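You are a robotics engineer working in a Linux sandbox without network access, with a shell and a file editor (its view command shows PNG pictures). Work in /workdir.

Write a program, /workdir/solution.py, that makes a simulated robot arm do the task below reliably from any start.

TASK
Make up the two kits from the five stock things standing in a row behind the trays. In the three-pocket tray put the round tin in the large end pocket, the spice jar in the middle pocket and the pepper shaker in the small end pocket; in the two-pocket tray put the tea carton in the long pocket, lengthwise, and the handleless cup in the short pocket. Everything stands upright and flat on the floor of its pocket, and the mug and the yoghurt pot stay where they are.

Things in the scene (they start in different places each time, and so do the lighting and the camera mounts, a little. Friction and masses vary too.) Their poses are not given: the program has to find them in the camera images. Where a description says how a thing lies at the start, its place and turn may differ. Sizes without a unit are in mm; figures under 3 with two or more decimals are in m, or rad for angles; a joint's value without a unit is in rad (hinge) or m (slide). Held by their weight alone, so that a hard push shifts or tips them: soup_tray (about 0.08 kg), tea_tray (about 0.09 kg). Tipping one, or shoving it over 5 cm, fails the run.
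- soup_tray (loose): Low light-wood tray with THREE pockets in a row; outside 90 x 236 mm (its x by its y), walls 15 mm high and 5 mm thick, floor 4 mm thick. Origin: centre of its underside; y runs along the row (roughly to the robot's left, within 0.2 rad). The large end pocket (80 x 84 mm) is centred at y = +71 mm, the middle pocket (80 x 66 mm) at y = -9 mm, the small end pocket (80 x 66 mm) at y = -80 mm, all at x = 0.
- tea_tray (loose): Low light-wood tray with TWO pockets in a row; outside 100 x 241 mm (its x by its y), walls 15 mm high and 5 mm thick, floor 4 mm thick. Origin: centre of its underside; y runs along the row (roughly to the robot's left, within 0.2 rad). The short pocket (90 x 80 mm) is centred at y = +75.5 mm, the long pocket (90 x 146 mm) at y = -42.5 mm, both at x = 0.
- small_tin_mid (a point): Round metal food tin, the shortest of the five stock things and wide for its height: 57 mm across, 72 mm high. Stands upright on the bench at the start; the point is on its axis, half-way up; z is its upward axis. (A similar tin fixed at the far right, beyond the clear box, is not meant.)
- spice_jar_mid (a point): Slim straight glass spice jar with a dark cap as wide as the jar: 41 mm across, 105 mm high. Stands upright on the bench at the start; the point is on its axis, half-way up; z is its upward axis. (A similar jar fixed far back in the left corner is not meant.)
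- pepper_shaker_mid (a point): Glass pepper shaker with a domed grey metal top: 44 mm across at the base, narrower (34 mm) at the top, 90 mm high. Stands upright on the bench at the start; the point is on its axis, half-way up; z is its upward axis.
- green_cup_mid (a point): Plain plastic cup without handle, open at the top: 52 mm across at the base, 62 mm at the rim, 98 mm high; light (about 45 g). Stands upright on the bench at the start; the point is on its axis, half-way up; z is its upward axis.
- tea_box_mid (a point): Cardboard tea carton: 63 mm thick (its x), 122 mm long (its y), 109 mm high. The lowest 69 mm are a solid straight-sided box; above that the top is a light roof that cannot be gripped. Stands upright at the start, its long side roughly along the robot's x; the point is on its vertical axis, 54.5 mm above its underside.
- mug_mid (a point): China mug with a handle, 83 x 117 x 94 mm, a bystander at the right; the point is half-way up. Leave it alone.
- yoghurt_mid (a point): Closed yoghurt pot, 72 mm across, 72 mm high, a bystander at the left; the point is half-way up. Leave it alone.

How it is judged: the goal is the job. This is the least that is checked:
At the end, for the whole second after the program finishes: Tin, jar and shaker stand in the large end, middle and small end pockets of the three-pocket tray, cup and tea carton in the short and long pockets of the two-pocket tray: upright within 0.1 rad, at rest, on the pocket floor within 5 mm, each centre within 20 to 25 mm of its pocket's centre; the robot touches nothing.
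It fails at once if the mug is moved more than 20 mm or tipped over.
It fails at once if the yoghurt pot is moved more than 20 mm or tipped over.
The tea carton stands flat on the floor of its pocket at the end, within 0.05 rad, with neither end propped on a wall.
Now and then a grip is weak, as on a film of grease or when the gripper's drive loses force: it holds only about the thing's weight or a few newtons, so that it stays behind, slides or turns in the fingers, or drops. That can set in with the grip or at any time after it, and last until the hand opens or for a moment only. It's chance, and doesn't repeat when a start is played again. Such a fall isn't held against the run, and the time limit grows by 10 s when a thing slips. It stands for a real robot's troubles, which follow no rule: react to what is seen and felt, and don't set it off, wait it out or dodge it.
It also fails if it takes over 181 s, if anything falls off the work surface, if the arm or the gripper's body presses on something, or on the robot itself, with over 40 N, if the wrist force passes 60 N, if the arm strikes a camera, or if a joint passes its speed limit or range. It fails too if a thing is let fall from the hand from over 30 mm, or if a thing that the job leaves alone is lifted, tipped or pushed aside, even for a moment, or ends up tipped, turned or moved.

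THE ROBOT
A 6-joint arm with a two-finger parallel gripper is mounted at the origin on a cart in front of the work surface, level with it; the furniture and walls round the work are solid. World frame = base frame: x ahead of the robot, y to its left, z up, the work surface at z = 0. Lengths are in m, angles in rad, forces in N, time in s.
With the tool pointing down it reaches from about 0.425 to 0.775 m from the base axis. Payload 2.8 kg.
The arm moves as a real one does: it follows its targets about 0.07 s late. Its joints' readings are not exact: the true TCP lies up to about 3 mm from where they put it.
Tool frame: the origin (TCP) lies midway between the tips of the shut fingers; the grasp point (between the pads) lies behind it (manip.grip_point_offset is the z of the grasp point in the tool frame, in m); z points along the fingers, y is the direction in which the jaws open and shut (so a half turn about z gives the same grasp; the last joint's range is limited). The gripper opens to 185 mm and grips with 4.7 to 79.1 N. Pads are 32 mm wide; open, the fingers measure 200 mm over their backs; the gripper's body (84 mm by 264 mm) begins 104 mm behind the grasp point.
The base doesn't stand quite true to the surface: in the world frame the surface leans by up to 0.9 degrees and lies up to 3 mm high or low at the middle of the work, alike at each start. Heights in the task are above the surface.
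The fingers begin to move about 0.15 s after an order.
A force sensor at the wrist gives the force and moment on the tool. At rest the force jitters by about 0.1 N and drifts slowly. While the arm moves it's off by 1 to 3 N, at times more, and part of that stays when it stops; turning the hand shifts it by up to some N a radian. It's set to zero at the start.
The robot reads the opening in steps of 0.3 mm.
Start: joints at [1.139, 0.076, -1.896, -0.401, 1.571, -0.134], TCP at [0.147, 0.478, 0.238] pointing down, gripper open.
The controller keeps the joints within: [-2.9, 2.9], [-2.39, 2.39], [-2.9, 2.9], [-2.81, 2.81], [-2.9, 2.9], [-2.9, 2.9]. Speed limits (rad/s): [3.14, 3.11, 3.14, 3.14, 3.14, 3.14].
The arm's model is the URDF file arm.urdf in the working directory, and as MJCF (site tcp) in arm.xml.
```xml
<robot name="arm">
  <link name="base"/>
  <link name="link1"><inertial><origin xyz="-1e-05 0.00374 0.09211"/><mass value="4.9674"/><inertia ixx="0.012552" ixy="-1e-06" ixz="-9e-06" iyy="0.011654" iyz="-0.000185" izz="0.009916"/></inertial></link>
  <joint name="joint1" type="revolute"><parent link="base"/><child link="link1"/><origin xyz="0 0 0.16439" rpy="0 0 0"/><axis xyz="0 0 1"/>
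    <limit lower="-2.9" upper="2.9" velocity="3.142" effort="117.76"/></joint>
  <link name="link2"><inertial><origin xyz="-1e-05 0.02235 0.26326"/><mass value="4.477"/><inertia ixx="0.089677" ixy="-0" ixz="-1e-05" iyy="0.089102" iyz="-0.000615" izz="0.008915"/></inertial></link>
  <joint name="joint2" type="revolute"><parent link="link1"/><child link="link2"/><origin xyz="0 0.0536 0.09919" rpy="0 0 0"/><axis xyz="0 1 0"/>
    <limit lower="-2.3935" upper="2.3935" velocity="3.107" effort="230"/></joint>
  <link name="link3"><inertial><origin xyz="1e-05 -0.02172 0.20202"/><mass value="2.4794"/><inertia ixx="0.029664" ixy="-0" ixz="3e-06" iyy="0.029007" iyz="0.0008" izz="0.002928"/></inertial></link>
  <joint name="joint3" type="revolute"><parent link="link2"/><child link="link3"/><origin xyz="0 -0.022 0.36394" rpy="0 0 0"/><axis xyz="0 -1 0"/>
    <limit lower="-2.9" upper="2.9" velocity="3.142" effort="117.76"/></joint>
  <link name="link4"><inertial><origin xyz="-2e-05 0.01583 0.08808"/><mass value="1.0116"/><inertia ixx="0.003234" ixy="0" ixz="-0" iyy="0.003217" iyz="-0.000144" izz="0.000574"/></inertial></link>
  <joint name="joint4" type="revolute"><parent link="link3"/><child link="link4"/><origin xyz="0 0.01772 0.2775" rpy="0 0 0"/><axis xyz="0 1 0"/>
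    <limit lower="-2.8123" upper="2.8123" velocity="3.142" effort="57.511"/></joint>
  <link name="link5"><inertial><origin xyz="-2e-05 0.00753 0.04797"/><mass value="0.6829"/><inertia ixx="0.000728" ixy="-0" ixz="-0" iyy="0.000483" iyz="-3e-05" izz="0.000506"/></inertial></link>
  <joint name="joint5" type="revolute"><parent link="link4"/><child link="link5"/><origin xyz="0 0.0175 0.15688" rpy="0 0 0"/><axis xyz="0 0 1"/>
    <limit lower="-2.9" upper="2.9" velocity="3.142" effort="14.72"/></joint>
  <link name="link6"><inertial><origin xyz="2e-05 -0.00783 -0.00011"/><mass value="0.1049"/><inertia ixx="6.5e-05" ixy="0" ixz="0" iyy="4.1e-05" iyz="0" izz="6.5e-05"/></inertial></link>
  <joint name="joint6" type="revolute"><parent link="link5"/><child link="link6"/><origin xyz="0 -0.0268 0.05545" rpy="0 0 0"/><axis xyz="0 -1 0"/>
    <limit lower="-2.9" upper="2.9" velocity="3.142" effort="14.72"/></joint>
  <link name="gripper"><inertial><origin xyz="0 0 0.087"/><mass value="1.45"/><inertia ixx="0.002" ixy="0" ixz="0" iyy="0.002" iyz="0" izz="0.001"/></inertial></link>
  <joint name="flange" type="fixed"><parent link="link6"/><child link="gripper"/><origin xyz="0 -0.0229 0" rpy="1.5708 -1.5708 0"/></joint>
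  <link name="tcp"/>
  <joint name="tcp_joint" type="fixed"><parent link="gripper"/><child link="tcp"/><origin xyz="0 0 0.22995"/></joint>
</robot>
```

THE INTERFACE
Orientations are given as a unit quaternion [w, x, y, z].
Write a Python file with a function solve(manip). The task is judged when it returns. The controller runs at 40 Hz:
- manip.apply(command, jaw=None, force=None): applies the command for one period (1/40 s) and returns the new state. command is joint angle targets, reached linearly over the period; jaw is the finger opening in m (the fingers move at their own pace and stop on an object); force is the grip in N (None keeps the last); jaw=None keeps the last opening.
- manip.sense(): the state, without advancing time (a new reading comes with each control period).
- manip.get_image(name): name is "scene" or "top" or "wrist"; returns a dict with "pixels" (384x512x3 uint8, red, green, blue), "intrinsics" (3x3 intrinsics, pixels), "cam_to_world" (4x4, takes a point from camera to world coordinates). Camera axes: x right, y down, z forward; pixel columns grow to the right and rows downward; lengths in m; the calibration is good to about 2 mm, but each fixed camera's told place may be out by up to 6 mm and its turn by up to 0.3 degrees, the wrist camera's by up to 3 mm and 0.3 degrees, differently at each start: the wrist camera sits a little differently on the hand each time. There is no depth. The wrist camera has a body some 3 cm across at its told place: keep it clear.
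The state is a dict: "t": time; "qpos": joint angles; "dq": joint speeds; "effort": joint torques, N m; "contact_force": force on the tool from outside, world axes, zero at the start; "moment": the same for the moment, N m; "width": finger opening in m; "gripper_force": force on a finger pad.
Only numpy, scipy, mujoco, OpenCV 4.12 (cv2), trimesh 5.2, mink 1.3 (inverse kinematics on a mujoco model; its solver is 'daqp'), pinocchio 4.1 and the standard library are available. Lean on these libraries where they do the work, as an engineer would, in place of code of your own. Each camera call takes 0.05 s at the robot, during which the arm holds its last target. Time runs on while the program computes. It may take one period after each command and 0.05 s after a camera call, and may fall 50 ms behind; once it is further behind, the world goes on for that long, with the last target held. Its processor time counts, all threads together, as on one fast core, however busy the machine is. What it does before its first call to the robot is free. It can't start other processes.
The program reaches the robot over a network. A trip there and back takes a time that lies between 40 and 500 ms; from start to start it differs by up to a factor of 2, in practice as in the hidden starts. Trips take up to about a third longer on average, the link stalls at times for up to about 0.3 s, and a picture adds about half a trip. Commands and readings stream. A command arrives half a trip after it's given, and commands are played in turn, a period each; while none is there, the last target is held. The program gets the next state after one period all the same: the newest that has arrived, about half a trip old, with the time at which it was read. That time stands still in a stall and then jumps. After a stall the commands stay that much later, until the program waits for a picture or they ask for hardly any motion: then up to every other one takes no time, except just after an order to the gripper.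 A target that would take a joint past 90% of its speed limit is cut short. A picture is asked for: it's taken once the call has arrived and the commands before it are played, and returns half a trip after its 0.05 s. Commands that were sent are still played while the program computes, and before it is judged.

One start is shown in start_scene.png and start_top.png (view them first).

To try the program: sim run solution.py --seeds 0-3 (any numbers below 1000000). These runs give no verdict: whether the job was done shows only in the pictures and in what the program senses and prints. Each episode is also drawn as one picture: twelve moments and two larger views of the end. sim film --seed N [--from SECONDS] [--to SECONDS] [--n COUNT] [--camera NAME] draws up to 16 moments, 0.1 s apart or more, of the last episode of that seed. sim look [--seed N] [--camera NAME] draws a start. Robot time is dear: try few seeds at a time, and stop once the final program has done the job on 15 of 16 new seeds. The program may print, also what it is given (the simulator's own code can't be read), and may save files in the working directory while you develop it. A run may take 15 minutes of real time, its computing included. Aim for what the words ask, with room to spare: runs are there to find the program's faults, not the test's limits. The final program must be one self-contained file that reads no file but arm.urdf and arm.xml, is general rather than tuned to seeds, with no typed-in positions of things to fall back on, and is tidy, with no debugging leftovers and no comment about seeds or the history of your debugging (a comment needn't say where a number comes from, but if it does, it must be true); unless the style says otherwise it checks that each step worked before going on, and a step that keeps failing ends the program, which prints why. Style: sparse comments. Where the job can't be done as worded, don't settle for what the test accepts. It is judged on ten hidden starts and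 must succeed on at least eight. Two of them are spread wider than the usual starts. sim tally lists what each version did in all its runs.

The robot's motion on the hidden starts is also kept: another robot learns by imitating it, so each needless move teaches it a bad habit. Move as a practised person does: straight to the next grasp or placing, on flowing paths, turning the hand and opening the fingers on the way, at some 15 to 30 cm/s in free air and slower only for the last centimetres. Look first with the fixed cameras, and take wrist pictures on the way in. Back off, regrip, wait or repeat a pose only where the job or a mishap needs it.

View /workdir/start_scene.png

View /workdir/start_top.png

```bash
cd /workdir; ls -la; cat arm.xml; sim --help; nproc; python -V
```

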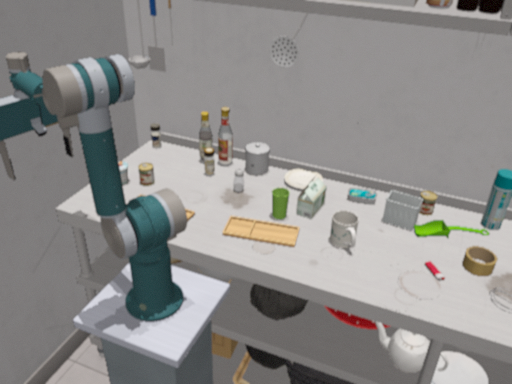

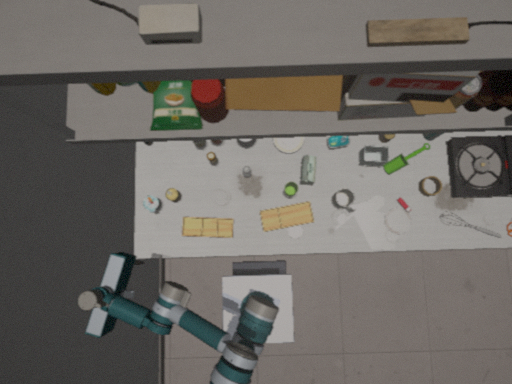

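```text
total 584
drwxr-xr-x  3 agent agent   4096 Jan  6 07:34 .
drwxr-xr-x 23 root  root    4096 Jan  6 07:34 ..
-rw-r--r--  1 agent agent   3038 Jan  1  1970 arm.urdf
-rw-r--r--  1 agent agent   2077 Jan  1  1970 arm.xml
drwxr-xr-x  2 agent agent   4096 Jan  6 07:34 pics
-rw-r--r--  1 agent agent 269740 Jan  1  1970 start_scene.png
-rw-r--r--  1 agent agent 306866 Jan  1  1970 start_top.png
<mujoco model="arm">
  <compiler angle="radian" eulerseq="XYZ"/>
  <worldbody>
    <body name="link1" pos="0 0 0.16439" euler="0 0 0">
      <joint name="joint1" axis="0 0 1" range="-2.9 2.9" armature="2.72"/>
      <inertial pos="-1e-05 0.00374 0.09211" mass="4.9674" fullinertia="0.012552 0.011654 0.009916 -1e-06 -9e-06 -0.000185"/>
      <body name="link2" pos="0 0.0536 0.09919" euler="0 0 0">
        <joint name="joint2" axis="0 1 0" range="-2.3935 2.3935" armature="7.1"/>
        <inertial pos="-1e-05 0.02235 0.26326" mass="4.477" fullinertia="0.089677 0.089102 0.008915 -0 -1e-05 -0.000615"/>
        <body name="link3" pos="0 -0.022 0.36394" euler="0 0 0">
          <joint name="joint3" axis="0 -1 0" range="-2.9 2.9" armature="2.46"/>
          <inertial pos="1e-05 -0.02172 0.20202" mass="2.4794" fullinertia="0.029664 0.029007 0.002928 -0 3e-06 0.0008"/>
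          <body name="link4" pos="0 0.01772 0.2775" euler="0 0 0">
            <joint name="joint4" axis="0 1 0" range="-2.8123 2.8123" armature="0.282"/>
            <inertial pos="-2e-05 0.01583 0.08808" mass="1.0116" fullinertia="0.003234 0.003217 0.000574 0 -0 -0.000144"/>
            <body name="link5" pos="0 0.0175 0.15688" euler="0 0 0">
              <joint name="joint5" axis="0 0 1" range="-2.9 2.9" armature="0.105"/>
              <inertial pos="-2e-05 0.00753 0.04797" mass="0.6829" fullinertia="0.000728 0.000483 0.000506 -0 -0 -3e-05"/>
              <body name="link6" pos="0 -0.0268 0.05545" euler="0 0 0">
                <joint name="joint6" axis="0 -1 0" range="-2.9 2.9" armature="0.0966"/>
                <inertial pos="2e-05 -0.00783 -0.00011" mass="0.1049" fullinertia="6.5e-05 4.1e-05 6.5e-05 0 0 0"/>
                <body name="gripper" pos="0 -0.0229 0" euler="1.5708 -1.5708 0">
                  <inertial pos="0 0 0.087" mass="1.45" diaginertia="0.002 0.002 0.001"/>
                  <site name="tcp" pos="0 0 0.22995"/>
                </body>
              </body>
            </body>
          </body>
        </body>
      </body>
    </body>
  </worldbody>
</mujoco>usage: sim [-h] {run,look,film,tally} ...

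positional arguments:
  {run,look,film,tally}

options:
  -h, --help            show this help message and exit
4
Python 3.13.15
```

```bash
cd /workdir; sim run --help; sim look --help; sim film --help; sim tally --help; ls pics; sim look --seed 1; sim look --seed 1 --camera wrist
```

```text
usage: sim run [-h] [--seeds SEEDS] [--film] program

positional arguments:
  program

options:
  -h, --help     show this help message and exit
  --seeds SEEDS
  --film
usage: sim look [-h] [--seed SEED] [--camera CAMERA]

options:
  -h, --help       show this help message and exit
  --seed SEED
  --camera CAMERA
usage: sim film [-h] [--seed SEED] [--from START] [--to STOP] [--n N]
                [--camera CAMERA]

options:
  -h, --help       show this help message and exit
  --seed SEED
  --from START
  --to STOP
  --n N
  --camera CAMERA
usage: sim tally [-h] [program]

positional arguments:
  program

options:
  -h, --help  show this help message and exit
picture: /workdir/pics/look_1.png
picture: /workdir/pics/look_2.png
```

View /workdir/pics/look_1.png

View /workdir/pics/look_2.png

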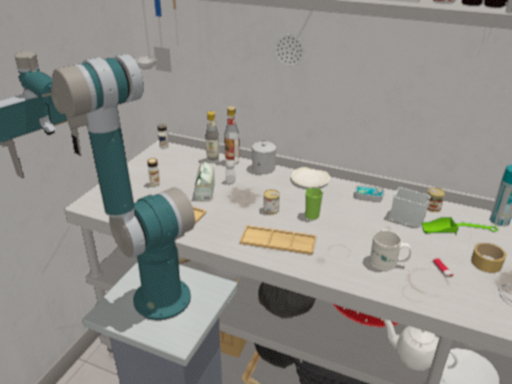

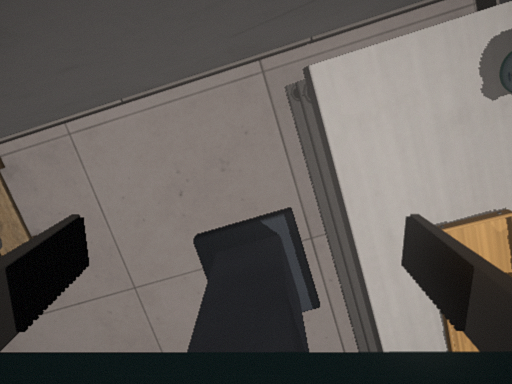

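```bash
cd /workdir; mkdir -p dev data; cat > dev/grab.py <<'E'
import pickle, time, os, glob
import numpy as np
def solve(manip):
    s=manip.sense()
    d={'s':s}
    for n in ('top','scene','wrist'):
        d[n]=manip.get_image(n)
        print(n, manip.sense()['t'])
    k=len(glob.glob('/workdir/data/start_*.pkl'))
    pickle.dump(d,open(f'/workdir/data/start_{time.time_ns()}.pkl','wb'))
    np.set_printoptions(precision=4,suppress=True)
    print(s, manip.grip_point_offset, [a for a in dir(manip) if a[0]!='_'])
    for n in ('top','scene','wrist'):
        print(n,d[n].keys(),d[n]['intrinsics'],d[n]['cam_to_world'])
E
sim run dev/grab.py --seeds 0-1; ls data pics
```

```text
seed 0: ran (1.96 s)
  peaks (forces smoothed over 0.04 s; joint_speed as a share of its limit): {'wrist_N': 0.03, 'joint_speed': 0.0}
  printed:
    top 0.175
    scene 0.3917
    wrist 0.6
    {'t': 0.0, 'qpos': array([ 1.139 ,  0.0767, -1.8964, -0.4005,  1.5708, -0.134 ]), 'dq': array([ 0.0014, -0.0007, -0.0022, -0.0005, -0.0019,  0.0004]), 'effort': array([  0.1629, -20.3723,  18.1028,  -5.4154,   0.0171,   0.0039]), 'contact_force': array([0., 0., 0.]), 'moment': array([-0.    , -0.0005,  0.0003]), 'gripper_force': 0.0, 'width': 0.184667} -0.0115 ['Unreachable', 'apply', 'get_image', 'grip_point_offset', 'sense']
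    top dict_keys(['pixels', 'intrinsics', 'cam_to_world']) [[342.052    0.     260.9291]
     [  0.     342.052  197.4598]
     [  0.       0.       1.    ]] [[ 0.0026 -0.9904  0.1381  0.3072]
     [-0.9999 -0.0043 -0.0121  0.001 ]
     [ 0.0126 -0.138  -0.9904  1.5997]
     [ 0.      0.      0.      1.    ]]
    scene dict_keys(['pixels', 'intrinsics', 'cam_to_world']) [[496.7884   0.     247.4558]
     [  0.     496.7884 191.1182]
     [  0.       0.       1.    ]] [[ 0.3964 -0.4949  0.7733 -0.8435]
     [-0.9179 -0.199   0.3432 -0.6441]
     [-0.016  -0.8459 -0.5332  0.9812]
     [ 0.      0.      0.      1.    ]]
    wrist dict_keys(['pixels', 'intrinsics', 'cam_to_world']) [[382.0133   0.     257.79  ]
     [  0.     382.0133 190.7776]
     [  0.       0.       1.    ]] [[ 0.956  -0.284  -0.0739  0.1769]
     [-0.2934 -0.925  -0.2415  0.5553]
     [ 0.0002  0.2526 -0.9676  0.4485]
     [ 0.      0.      0.      1.    ]]
seed 1: ran (2.15 s)
  peaks (forces smoothed over 0.04 s; joint_speed as a share of its limit): {'wrist_N': 0.03, 'joint_speed': 0.0}
  printed:
    top 0.2167
    scene 0.5
    wrist 0.775
    {'t': 0.0, 'qpos': array([ 1.139 ,  0.0768, -1.8965, -0.4005,  1.5708, -0.134 ]), 'dq': array([-0.    ,  0.0004, -0.0019,  0.0003,  0.0022,  0.0022]), 'effort': array([  0.1649, -20.3844,  18.1074,  -5.414 ,   0.0273,   0.0088]), 'contact_force': array([0., 0., 0.]), 'moment': array([0.006 , 0.004 , 0.0023]), 'gripper_force': 0.0, 'width': 0.184667} -0.0115 ['Unreachable', 'apply', 'get_image', 'grip_point_offset', 'sense']
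    top dict_keys(['pixels', 'intrinsics', 'cam_to_world']) [[342.052    0.     260.9291]
     [  0.     342.052  197.4598]
     [  0.       0.       1.    ]] [[-0.0193 -0.9929  0.1173  0.307 ]
     [-0.9997  0.0175 -0.0158 -0.0097]
     [ 0.0136 -0.1176 -0.993   1.5954]
     [ 0.      0.      0.      1.    ]]
    scene dict_keys(['pixels', 'intrinsics', 'cam_to_world']) [[496.7884   0.     247.4558]
     [  0.     496.7884 191.1182]
     [  0.       0.       1.    ]] [[ 0.4118 -0.479   0.7752 -0.8273]
     [-0.9112 -0.2238  0.3458 -0.6257]
     [ 0.0079 -0.8488 -0.5286  0.9838]
     [ 0.      0.      0.      1.    ]]
    wrist dict_keys(['pixels', 'intrinsics', 'cam_to_world']) [[382.0133   0.     257.79  ]
     [  0.     382.0133 190.7776]
     [  0.       0.       1.    ]] [[ 0.956  -0.284  -0.0739  0.1769]
     [-0.2934 -0.925  -0.2415  0.5553]
     [ 0.0002  0.2526 -0.9676  0.4485]
     [ 0.      0.      0.      1.    ]]
2 run
data:
start_1799220936060062626.pkl
start_1799220936910426894.pkl

pics:
look_1.png
look_2.png
```

```bash
cd /workdir; rm data/*; cat > dev/grab.py <<'E'
import pickle, time
def solve(manip):
    d={'s':manip.sense()}
    for n in ('top','scene'):
        d[n]=manip.get_image(n)
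    pickle.dump(d,open(f'/workdir/data/start_{time.time_ns()}.pkl','wb'))
E
for s in $(seq 0 23); do sim run dev/grab.py --seeds $s | head -1; mv data/start_*.pkl data/s$s.pkl; done; ls data pics
cat > dev/mont.py <<'E'
import pickle,cv2,numpy as np,sys
a,b=int(sys.argv[1]),int(sys.argv[2])
rows=[]
for s in range(a,b):
    d=pickle.load(open(f'data/s{s}.pkl','rb'))
    t=d['top']['pixels'][120:270,120:400]; c=d['scene']['pixels'][120:290,90:420]
    t=cv2.resize(t,None,fx=3,fy=3,interpolation=cv2.INTER_CUBIC); c=cv2.resize(c,(874,450),interpolation=cv2.INTER_CUBIC)
    rows.append(np.hstack([t,c]))
cv2.imwrite('pics/m.png',np.vstack(rows)[...,::-1])
E
python dev/mont.py 0 4
```

View /workdir/pics/m.png

```text
seed 0: ran (1.74 s)
seed 1: ran (1.87 s)
seed 2: ran (1.72 s)
seed 3: ran (1.72 s)
seed 4: ran (1.72 s)
seed 5: ran (1.77 s)
seed 6: ran (1.81 s)
seed 7: ran (1.82 s)
seed 8: ran (1.85 s)
seed 9: ran (1.89 s)
seed 10: ran (1.72 s)
seed 11: ran (1.84 s)
seed 12: ran (1.85 s)
seed 13: ran (1.96 s)
seed 14: ran (1.93 s)
seed 15: ran (1.76 s)
seed 16: ran (1.74 s)
seed 17: ran (1.73 s)
seed 18: ran (1.95 s)
seed 19: ran (1.9 s)
seed 20: ran (1.89 s)
seed 21: ran (1.78 s)
seed 22: ran (1.74 s)
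seed 23: ran (1.77 s)
data:
s0.pkl
s1.pkl
s10.pkl
s11.pkl
s12.pkl
s13.pkl
s14.pkl
s15.pkl
s16.pkl
s17.pkl
s18.pkl
s19.pkl
s2.pkl
s20.pkl
s21.pkl
s22.pkl
s23.pkl
s3.pkl
s4.pkl
s5.pkl
s6.pkl
s7.pkl
s8.pkl
s9.pkl

pics:
look_1.png
look_2.png
```

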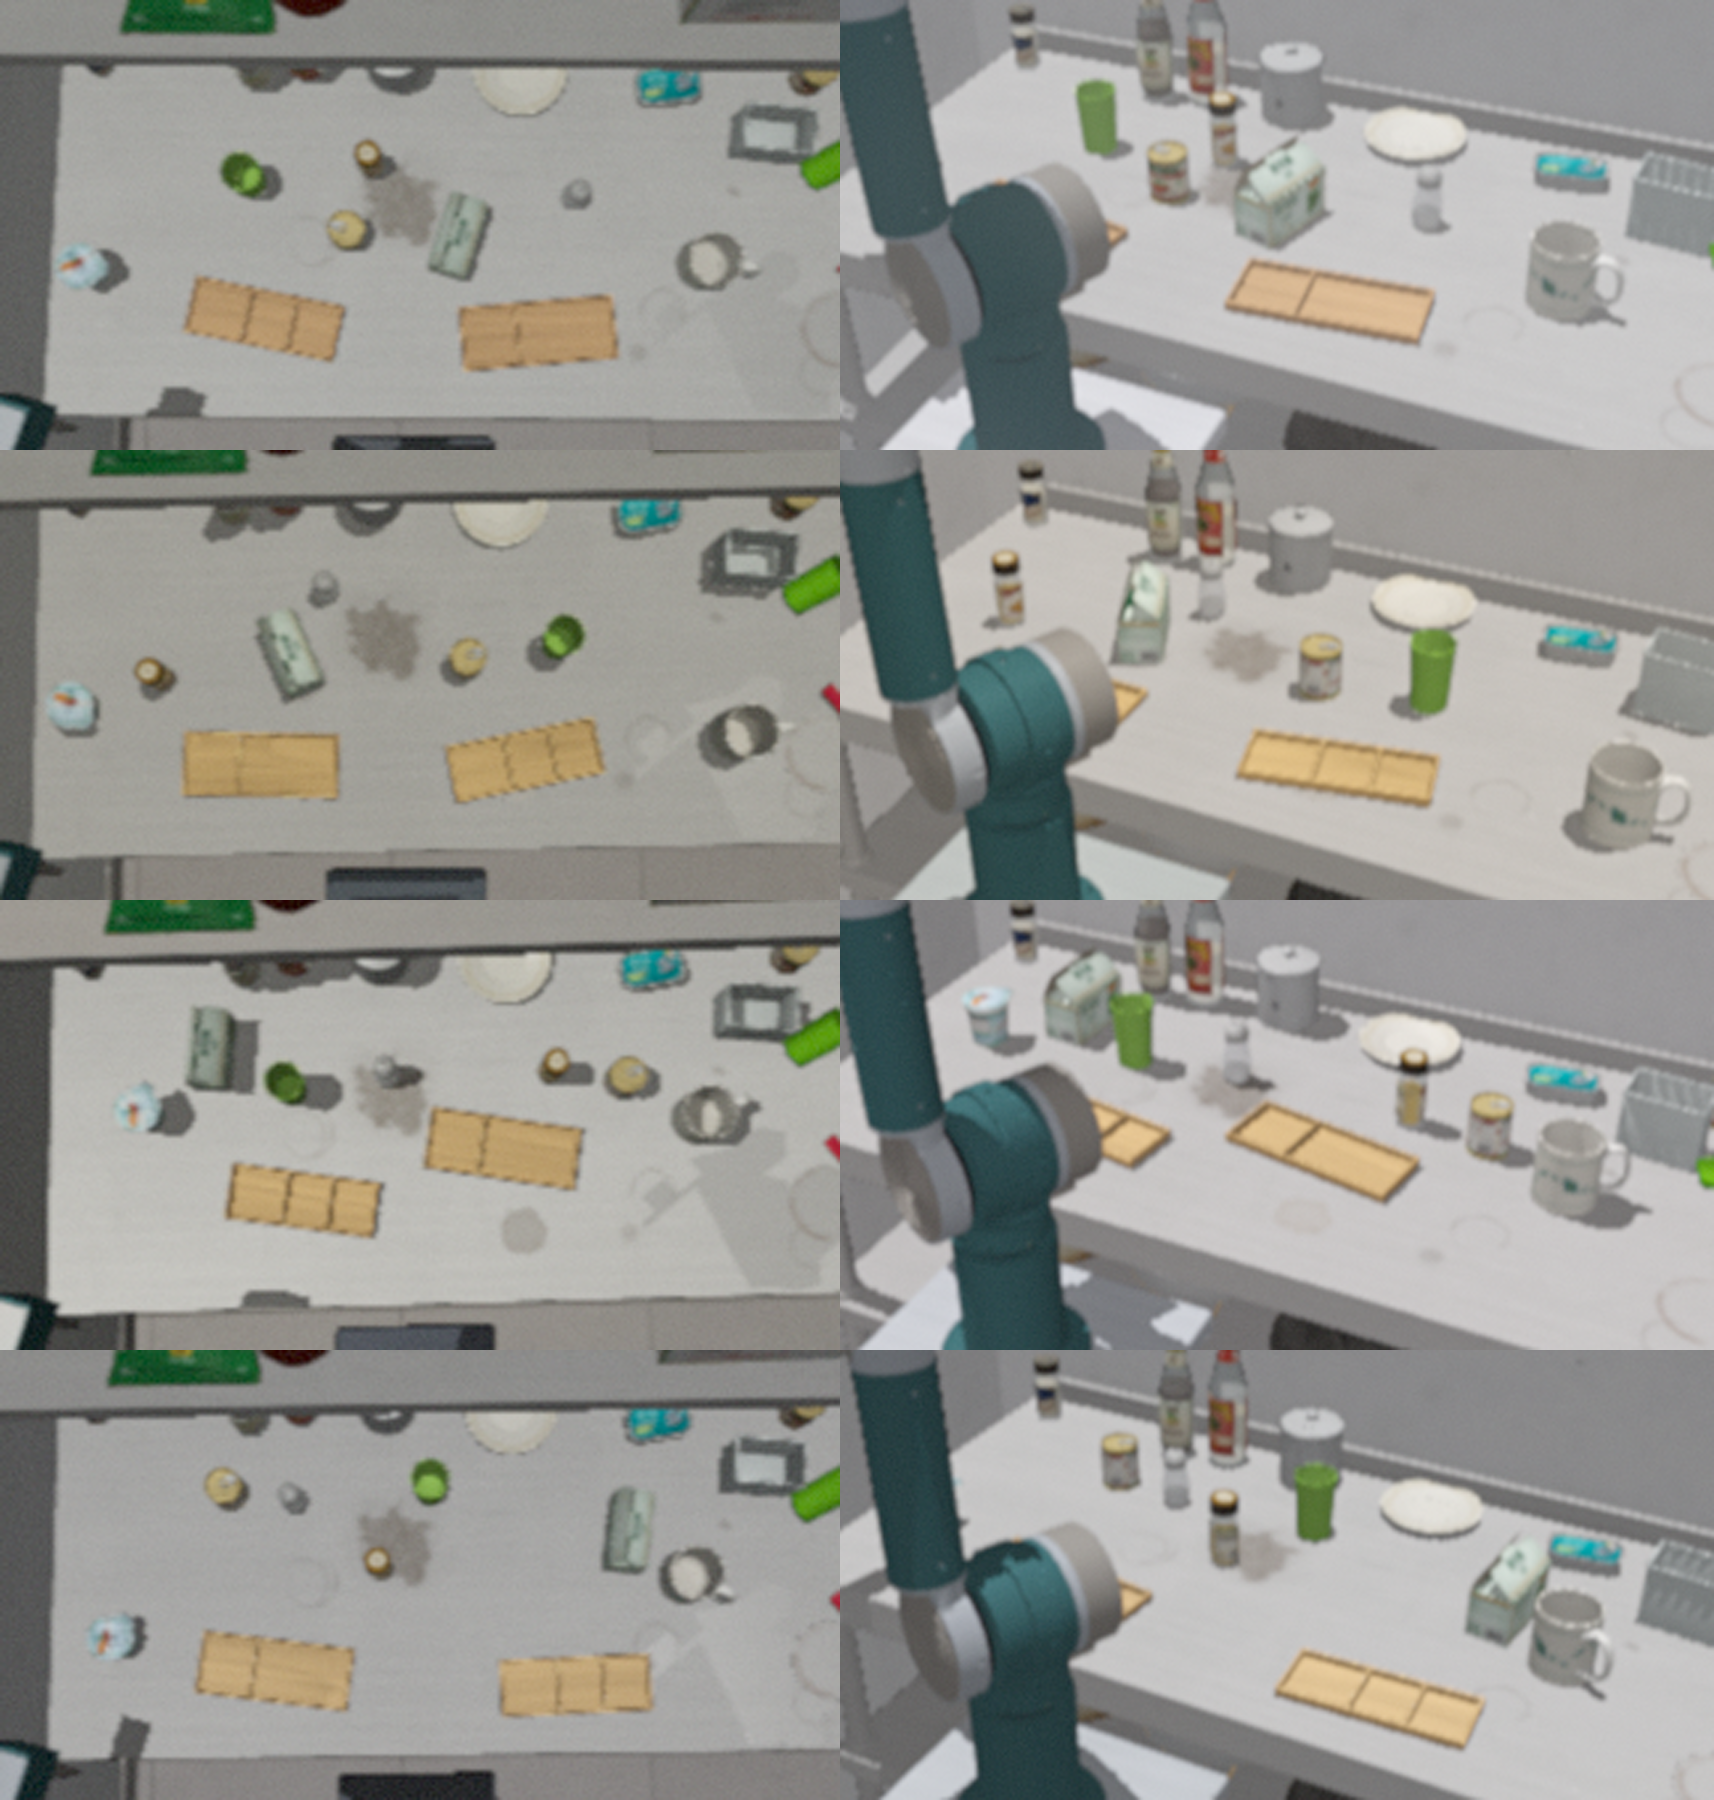

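```bash
cd /workdir; cat > dev/rect.py <<'E'
import pickle,cv2,numpy as np,sys
def rect(im,z,res=0.002,x0=0.3,x1=0.95,y0=-0.6,y1=0.6):
    xs=np.arange(x1,x0,-res); ys=np.arange(y1,y0,-res)
    X,Y=np.meshgrid(xs,ys,indexing='ij')
    P=np.stack([X,Y,np.full_like(X,z)],-1)
    T=im['cam_to_world'];c=(P-T[:3,3])@T[:3,:3]@im['intrinsics'].T
    return cv2.remap(im['pixels'],(c[...,0]/c[...,2]).astype('f4'),(c[...,1]/c[...,2]).astype('f4'),cv2.INTER_CUBIC)
if __name__=='__main__':
  for k in range(2):
    ims=[]
    for s in range(k*12,k*12+12):
        d=pickle.load(open(f'data/s{s}.pkl','rb'))
        r=rect(d['top'],0.04)
        for x in np.arange(.4,.95,.1): cv2.line(r,(0,int((.95-x)/.002)),(10,int((.95-x)/.002)),(255,0,0))
        for y in np.arange(-.5,.6,.1): cv2.line(r,(int((.6-y)/.002),315),(int((.6-y)/.002),325),(255,0,0))
        cv2.putText(r,str(s),(15,20),0,.7,(255,255,0),2)
        ims.append(r)
    cv2.imwrite(f'pics/m{k}.png',np.vstack([np.hstack(ims[i:i+3]) for i in range(0,12,3)])[...,::-1])
E
python dev/rect.py
```

View /workdir/pics/m0.png

View /workdir/pics/m1.png

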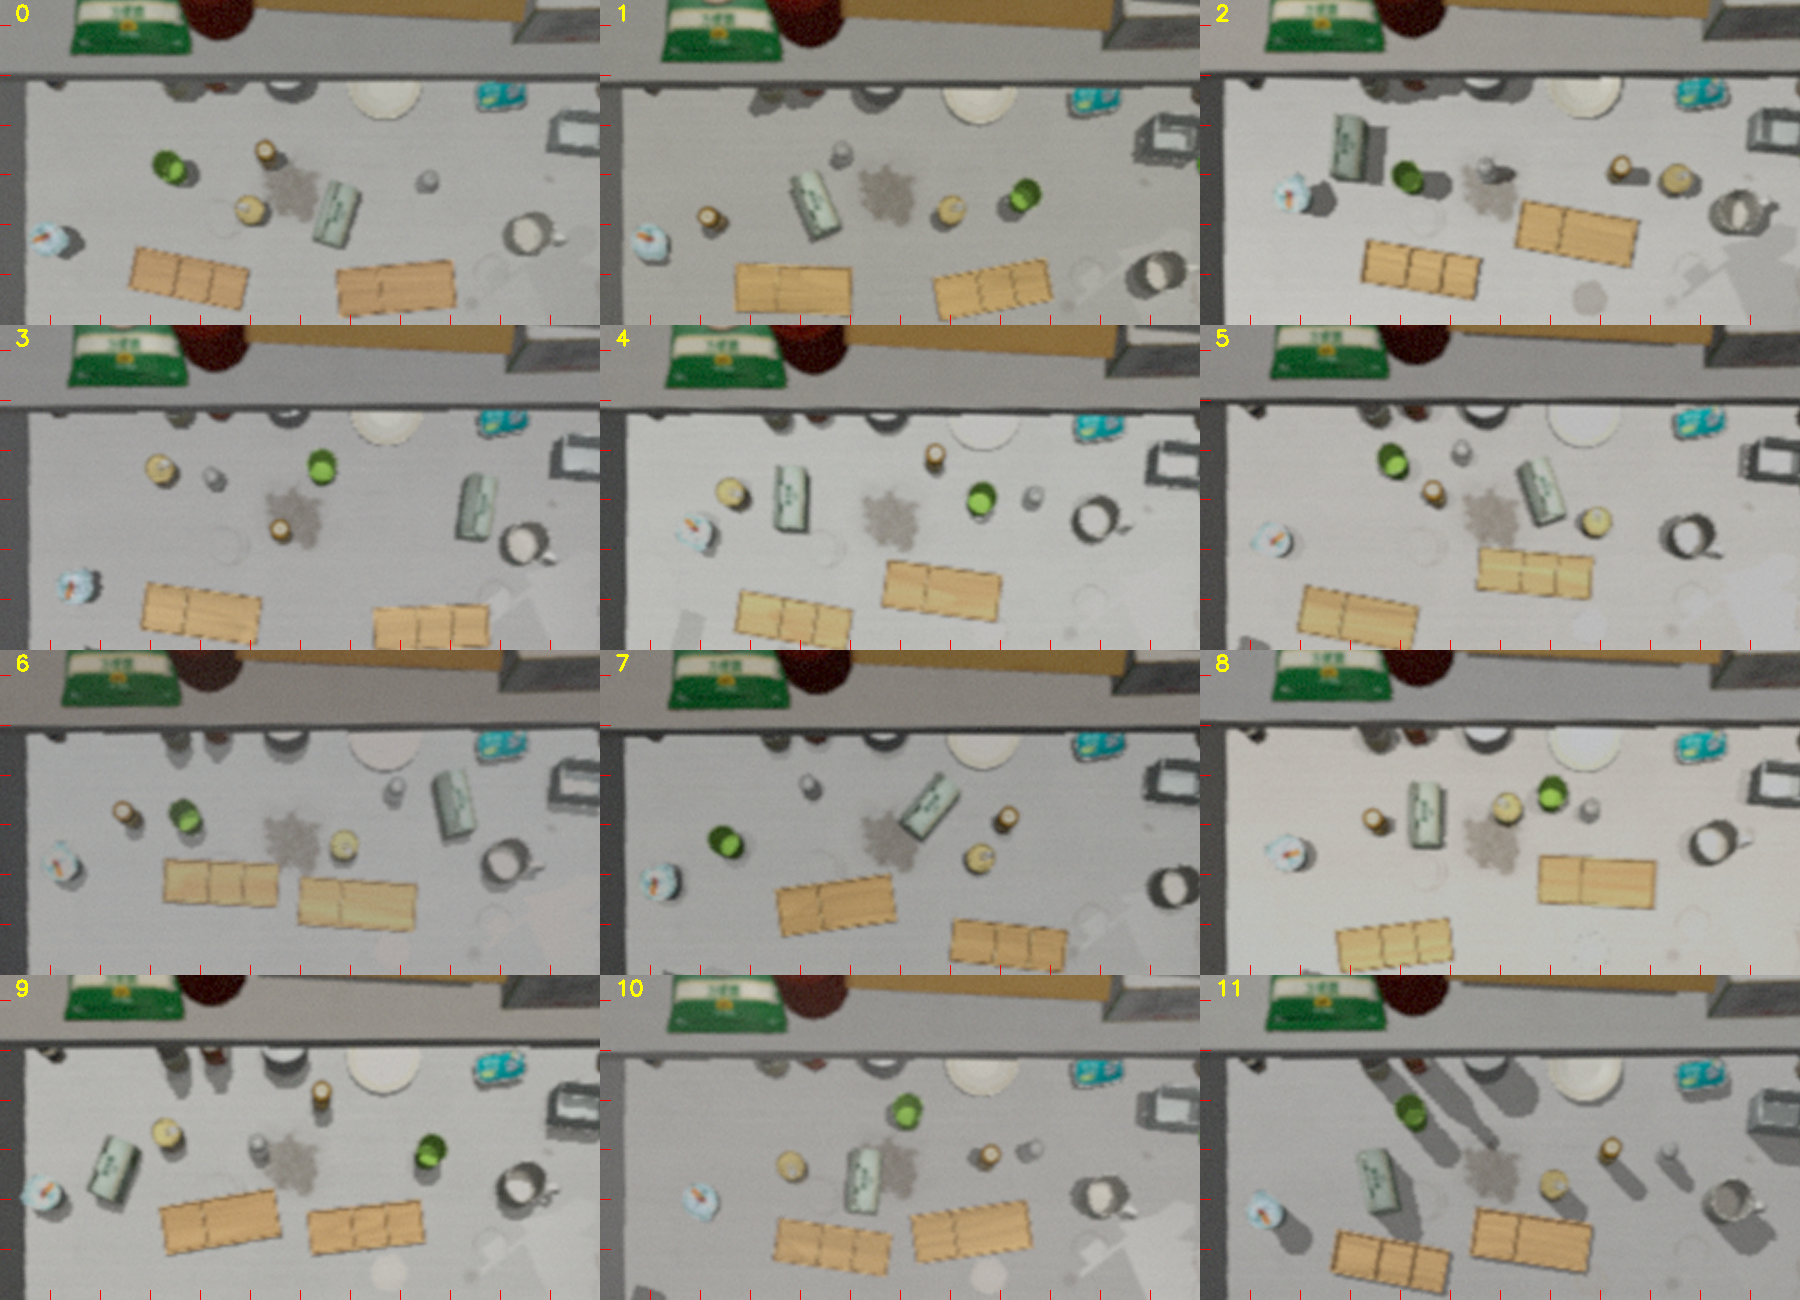

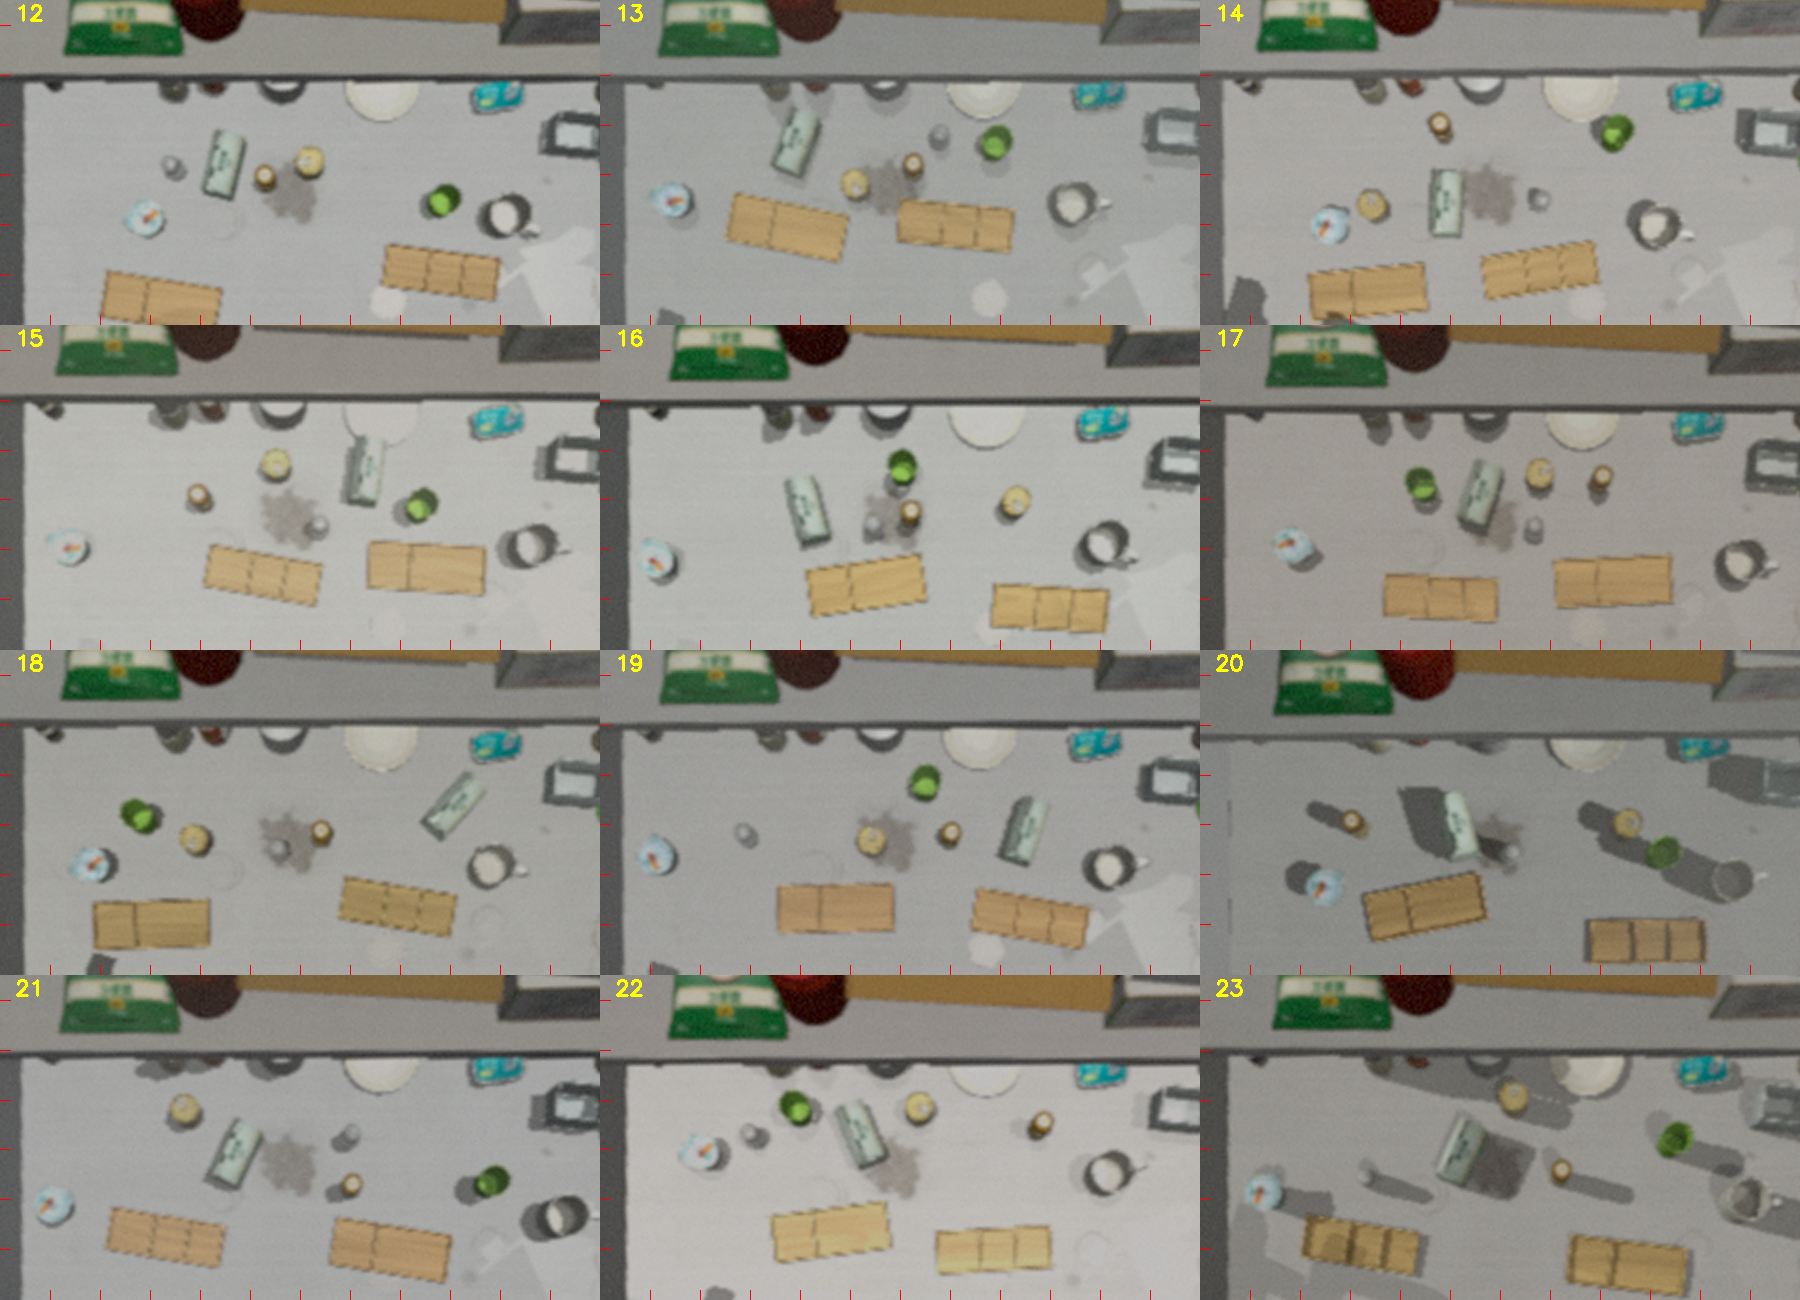

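```bash
cd /workdir; python - <<'E'
import pickle,cv2,numpy as np
d=pickle.load(open('data/s3.pkl','rb'))
a=cv2.resize(d['scene']['pixels'],None,fx=3,fy=3,interpolation=cv2.INTER_CUBIC)
cv2.imwrite('pics/a.png',a[...,::-1])
a=cv2.resize(d['top']['pixels'],None,fx=3,fy=3,interpolation=cv2.INTER_CUBIC)
cv2.imwrite('pics/b.png',a[...,::-1])
E
```

View /workdir/pics/a.png

View /workdir/pics/b.png

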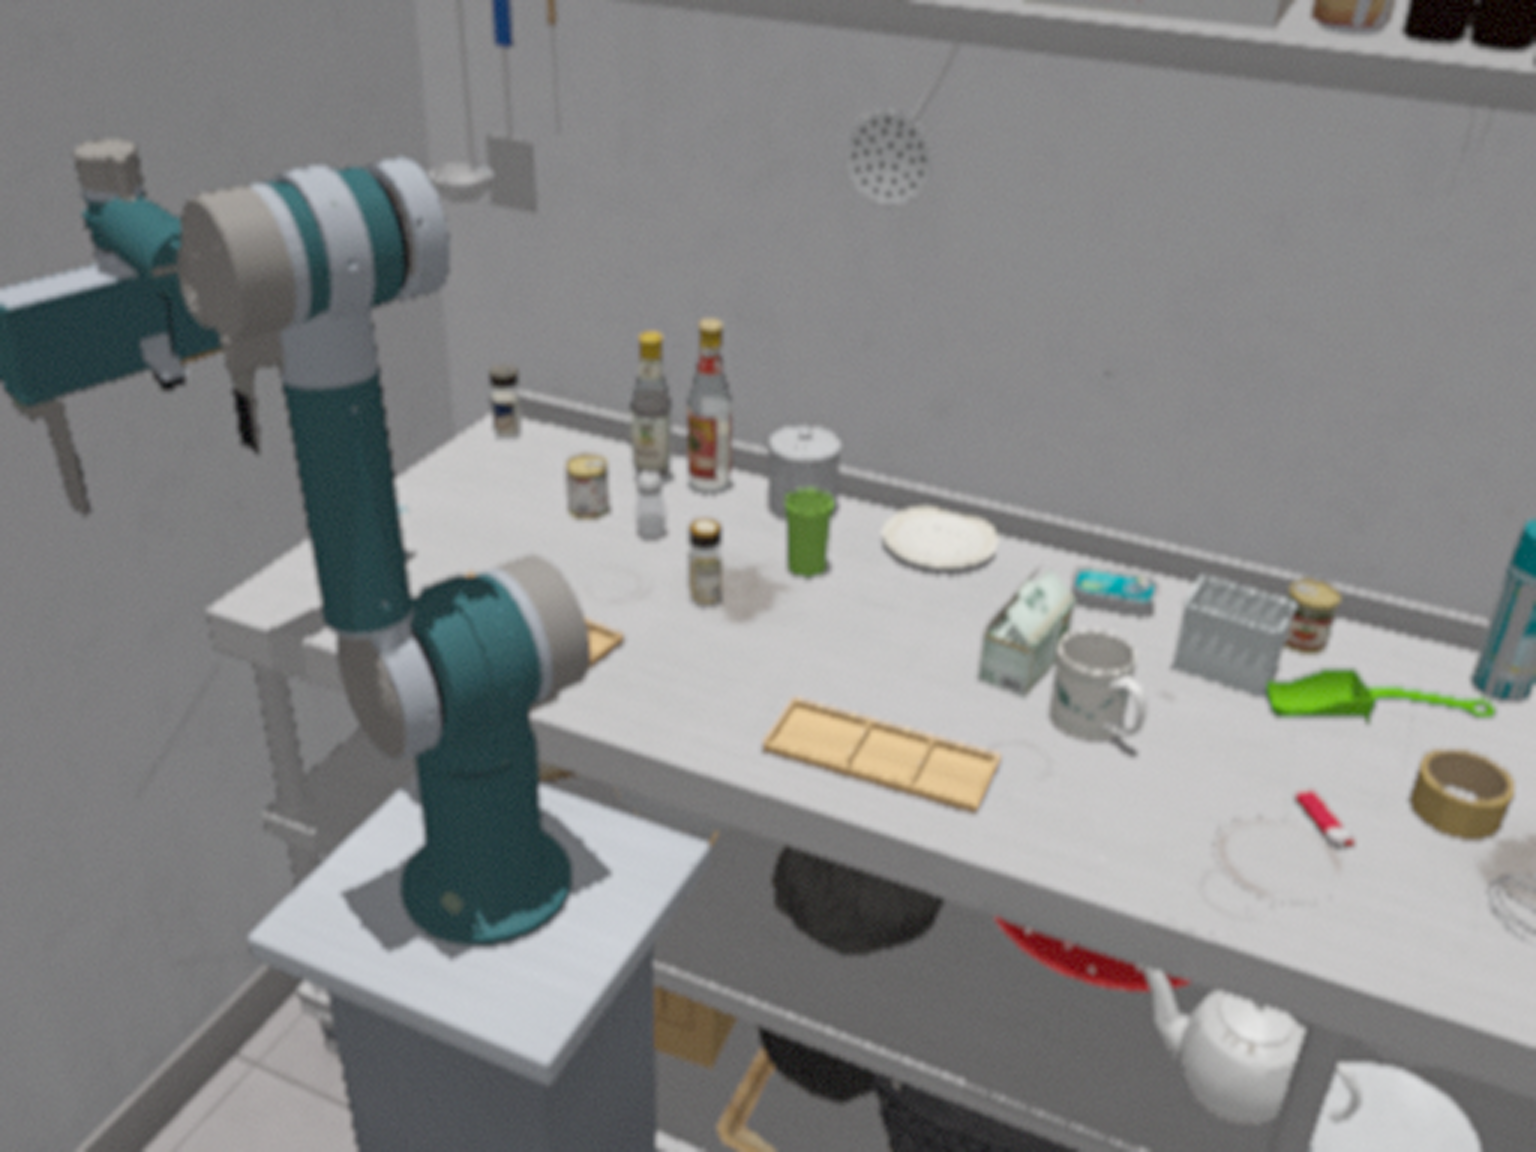

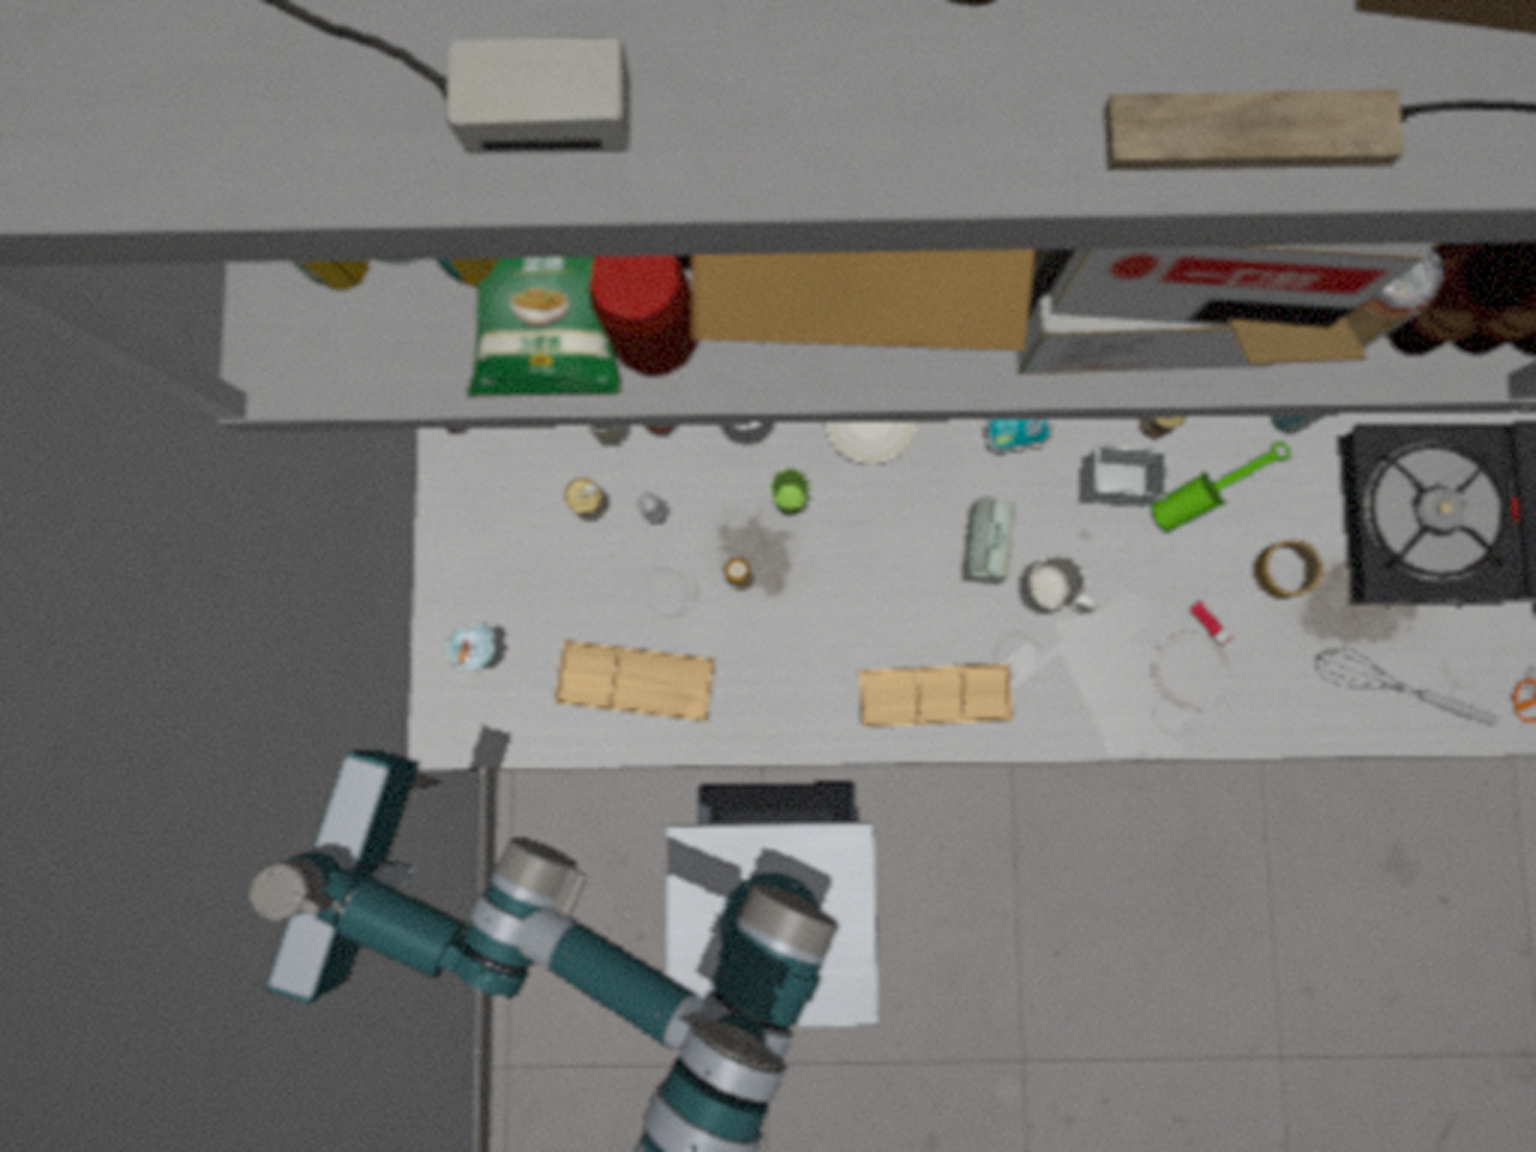

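```bash
cd /workdir; python - <<'E'
import pickle,cv2,numpy as np, mujoco
np.set_printoptions(precision=3,suppress=True)
d=pickle.load(open('data/s3.pkl','rb'))
def ray(n,u,v):
    T=d[n]['cam_to_world'];return T[:3,3],T[:3,:3]@np.linalg.solve(d[n]['intrinsics'],[(u-1)/3,(v-1)/3,1])
def onz(n,u,v,z=0):
    o,r=ray(n,u,v);return o+r*(z-o[2])/r[2]
def onx(n,u,v,x):
    o,r=ray(n,u,v);return o+r*(x-o[0])/r[0]
for x in (.55,.6,.65,.7): print('shelf',x,onx('top',800,424,x),onx('scene',1100,62,x),onx('scene',1100,28,x))
for nm,b,t in (('b1',(652,472),(651,335)),('b2',(710,481),(711,322)),('pot',(803,503),(805,440)),('plate',(940,548),(940,535)),('jar',(507,430),(503,370)),('box',(1225,665),(1237,600))):
    p=onz('scene',*b);print(nm,p,onx('scene',*t,p[0]))
print('wall',onz('scene',1000,535), 'edge',onz('top',800,765),onz('top',412,600))
m=mujoco.MjModel.from_xml_path('arm.xml');D=mujoco.MjData(m);D.qpos[:]=d['s']['qpos'];mujoco.mj_kinematics(m,D)
print(D.xpos,D.site_xpos,D.site_xmat.reshape(3,3))
R=D.site_xmat.reshape(3,3)
T=np.array([[ 0.956 , -0.284 , -0.0739  ,0.1769],[-0.2934 ,-0.925 , -0.2415 , 0.5553],[ 0.0002  ,0.2526, -0.9676 , 0.4485]])
print(R.T@T[:,:3],R.T@(T[:,3]-D.site_xpos[0]))
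E
```

```text
shelf 0.55 [ 0.55  -0.04   0.801] [ 0.55  -0.331  0.684] [ 0.55  -0.326  0.713]
shelf 0.6 [ 0.6   -0.045  0.632] [ 0.6   -0.32   0.673] [ 0.6   -0.315  0.703]
shelf 0.65 [ 0.65  -0.049  0.463] [ 0.65  -0.309  0.662] [ 0.65  -0.304  0.693]
shelf 0.7 [ 0.7   -0.054  0.294] [ 0.7   -0.298  0.651] [ 0.7   -0.293  0.683]
b1 [0.788 0.257 0.   ] [0.788 0.259 0.206]
b2 [0.804 0.174 0.   ] [0.804 0.178 0.236]
pot [0.811 0.035 0.   ] [0.811 0.038 0.095]
plate [ 0.789 -0.171  0.   ] [ 0.789 -0.168  0.019]
jar [0.797 0.504 0.   ] [0.797 0.505 0.096]
box [ 0.7   -0.554  0.   ] [ 0.7   -0.549  0.089]
wall [ 0.861 -0.23   0.   ] edge [ 0.24  -0.054  0.   ] [0.506 0.557 0.   ]
[[ 0.     0.     0.   ]
 [ 0.     0.     0.164]
 [-0.049  0.022  0.264]
 [-0.017  0.039  0.626]
 [ 0.074  0.278  0.518]
 [ 0.124  0.428  0.517]
 [ 0.147  0.478  0.491]
 [ 0.147  0.478  0.468]] [[0.146 0.478 0.238]] [[ 0.293  0.956 -0.001]
 [ 0.956 -0.293 -0.002]
 [-0.002 -0.    -1.   ]]
[[ 0.    -0.968 -0.251]
 [ 1.    -0.     0.   ]
 [-0.    -0.251  0.968]] [ 0.083  0.006 -0.211]
```

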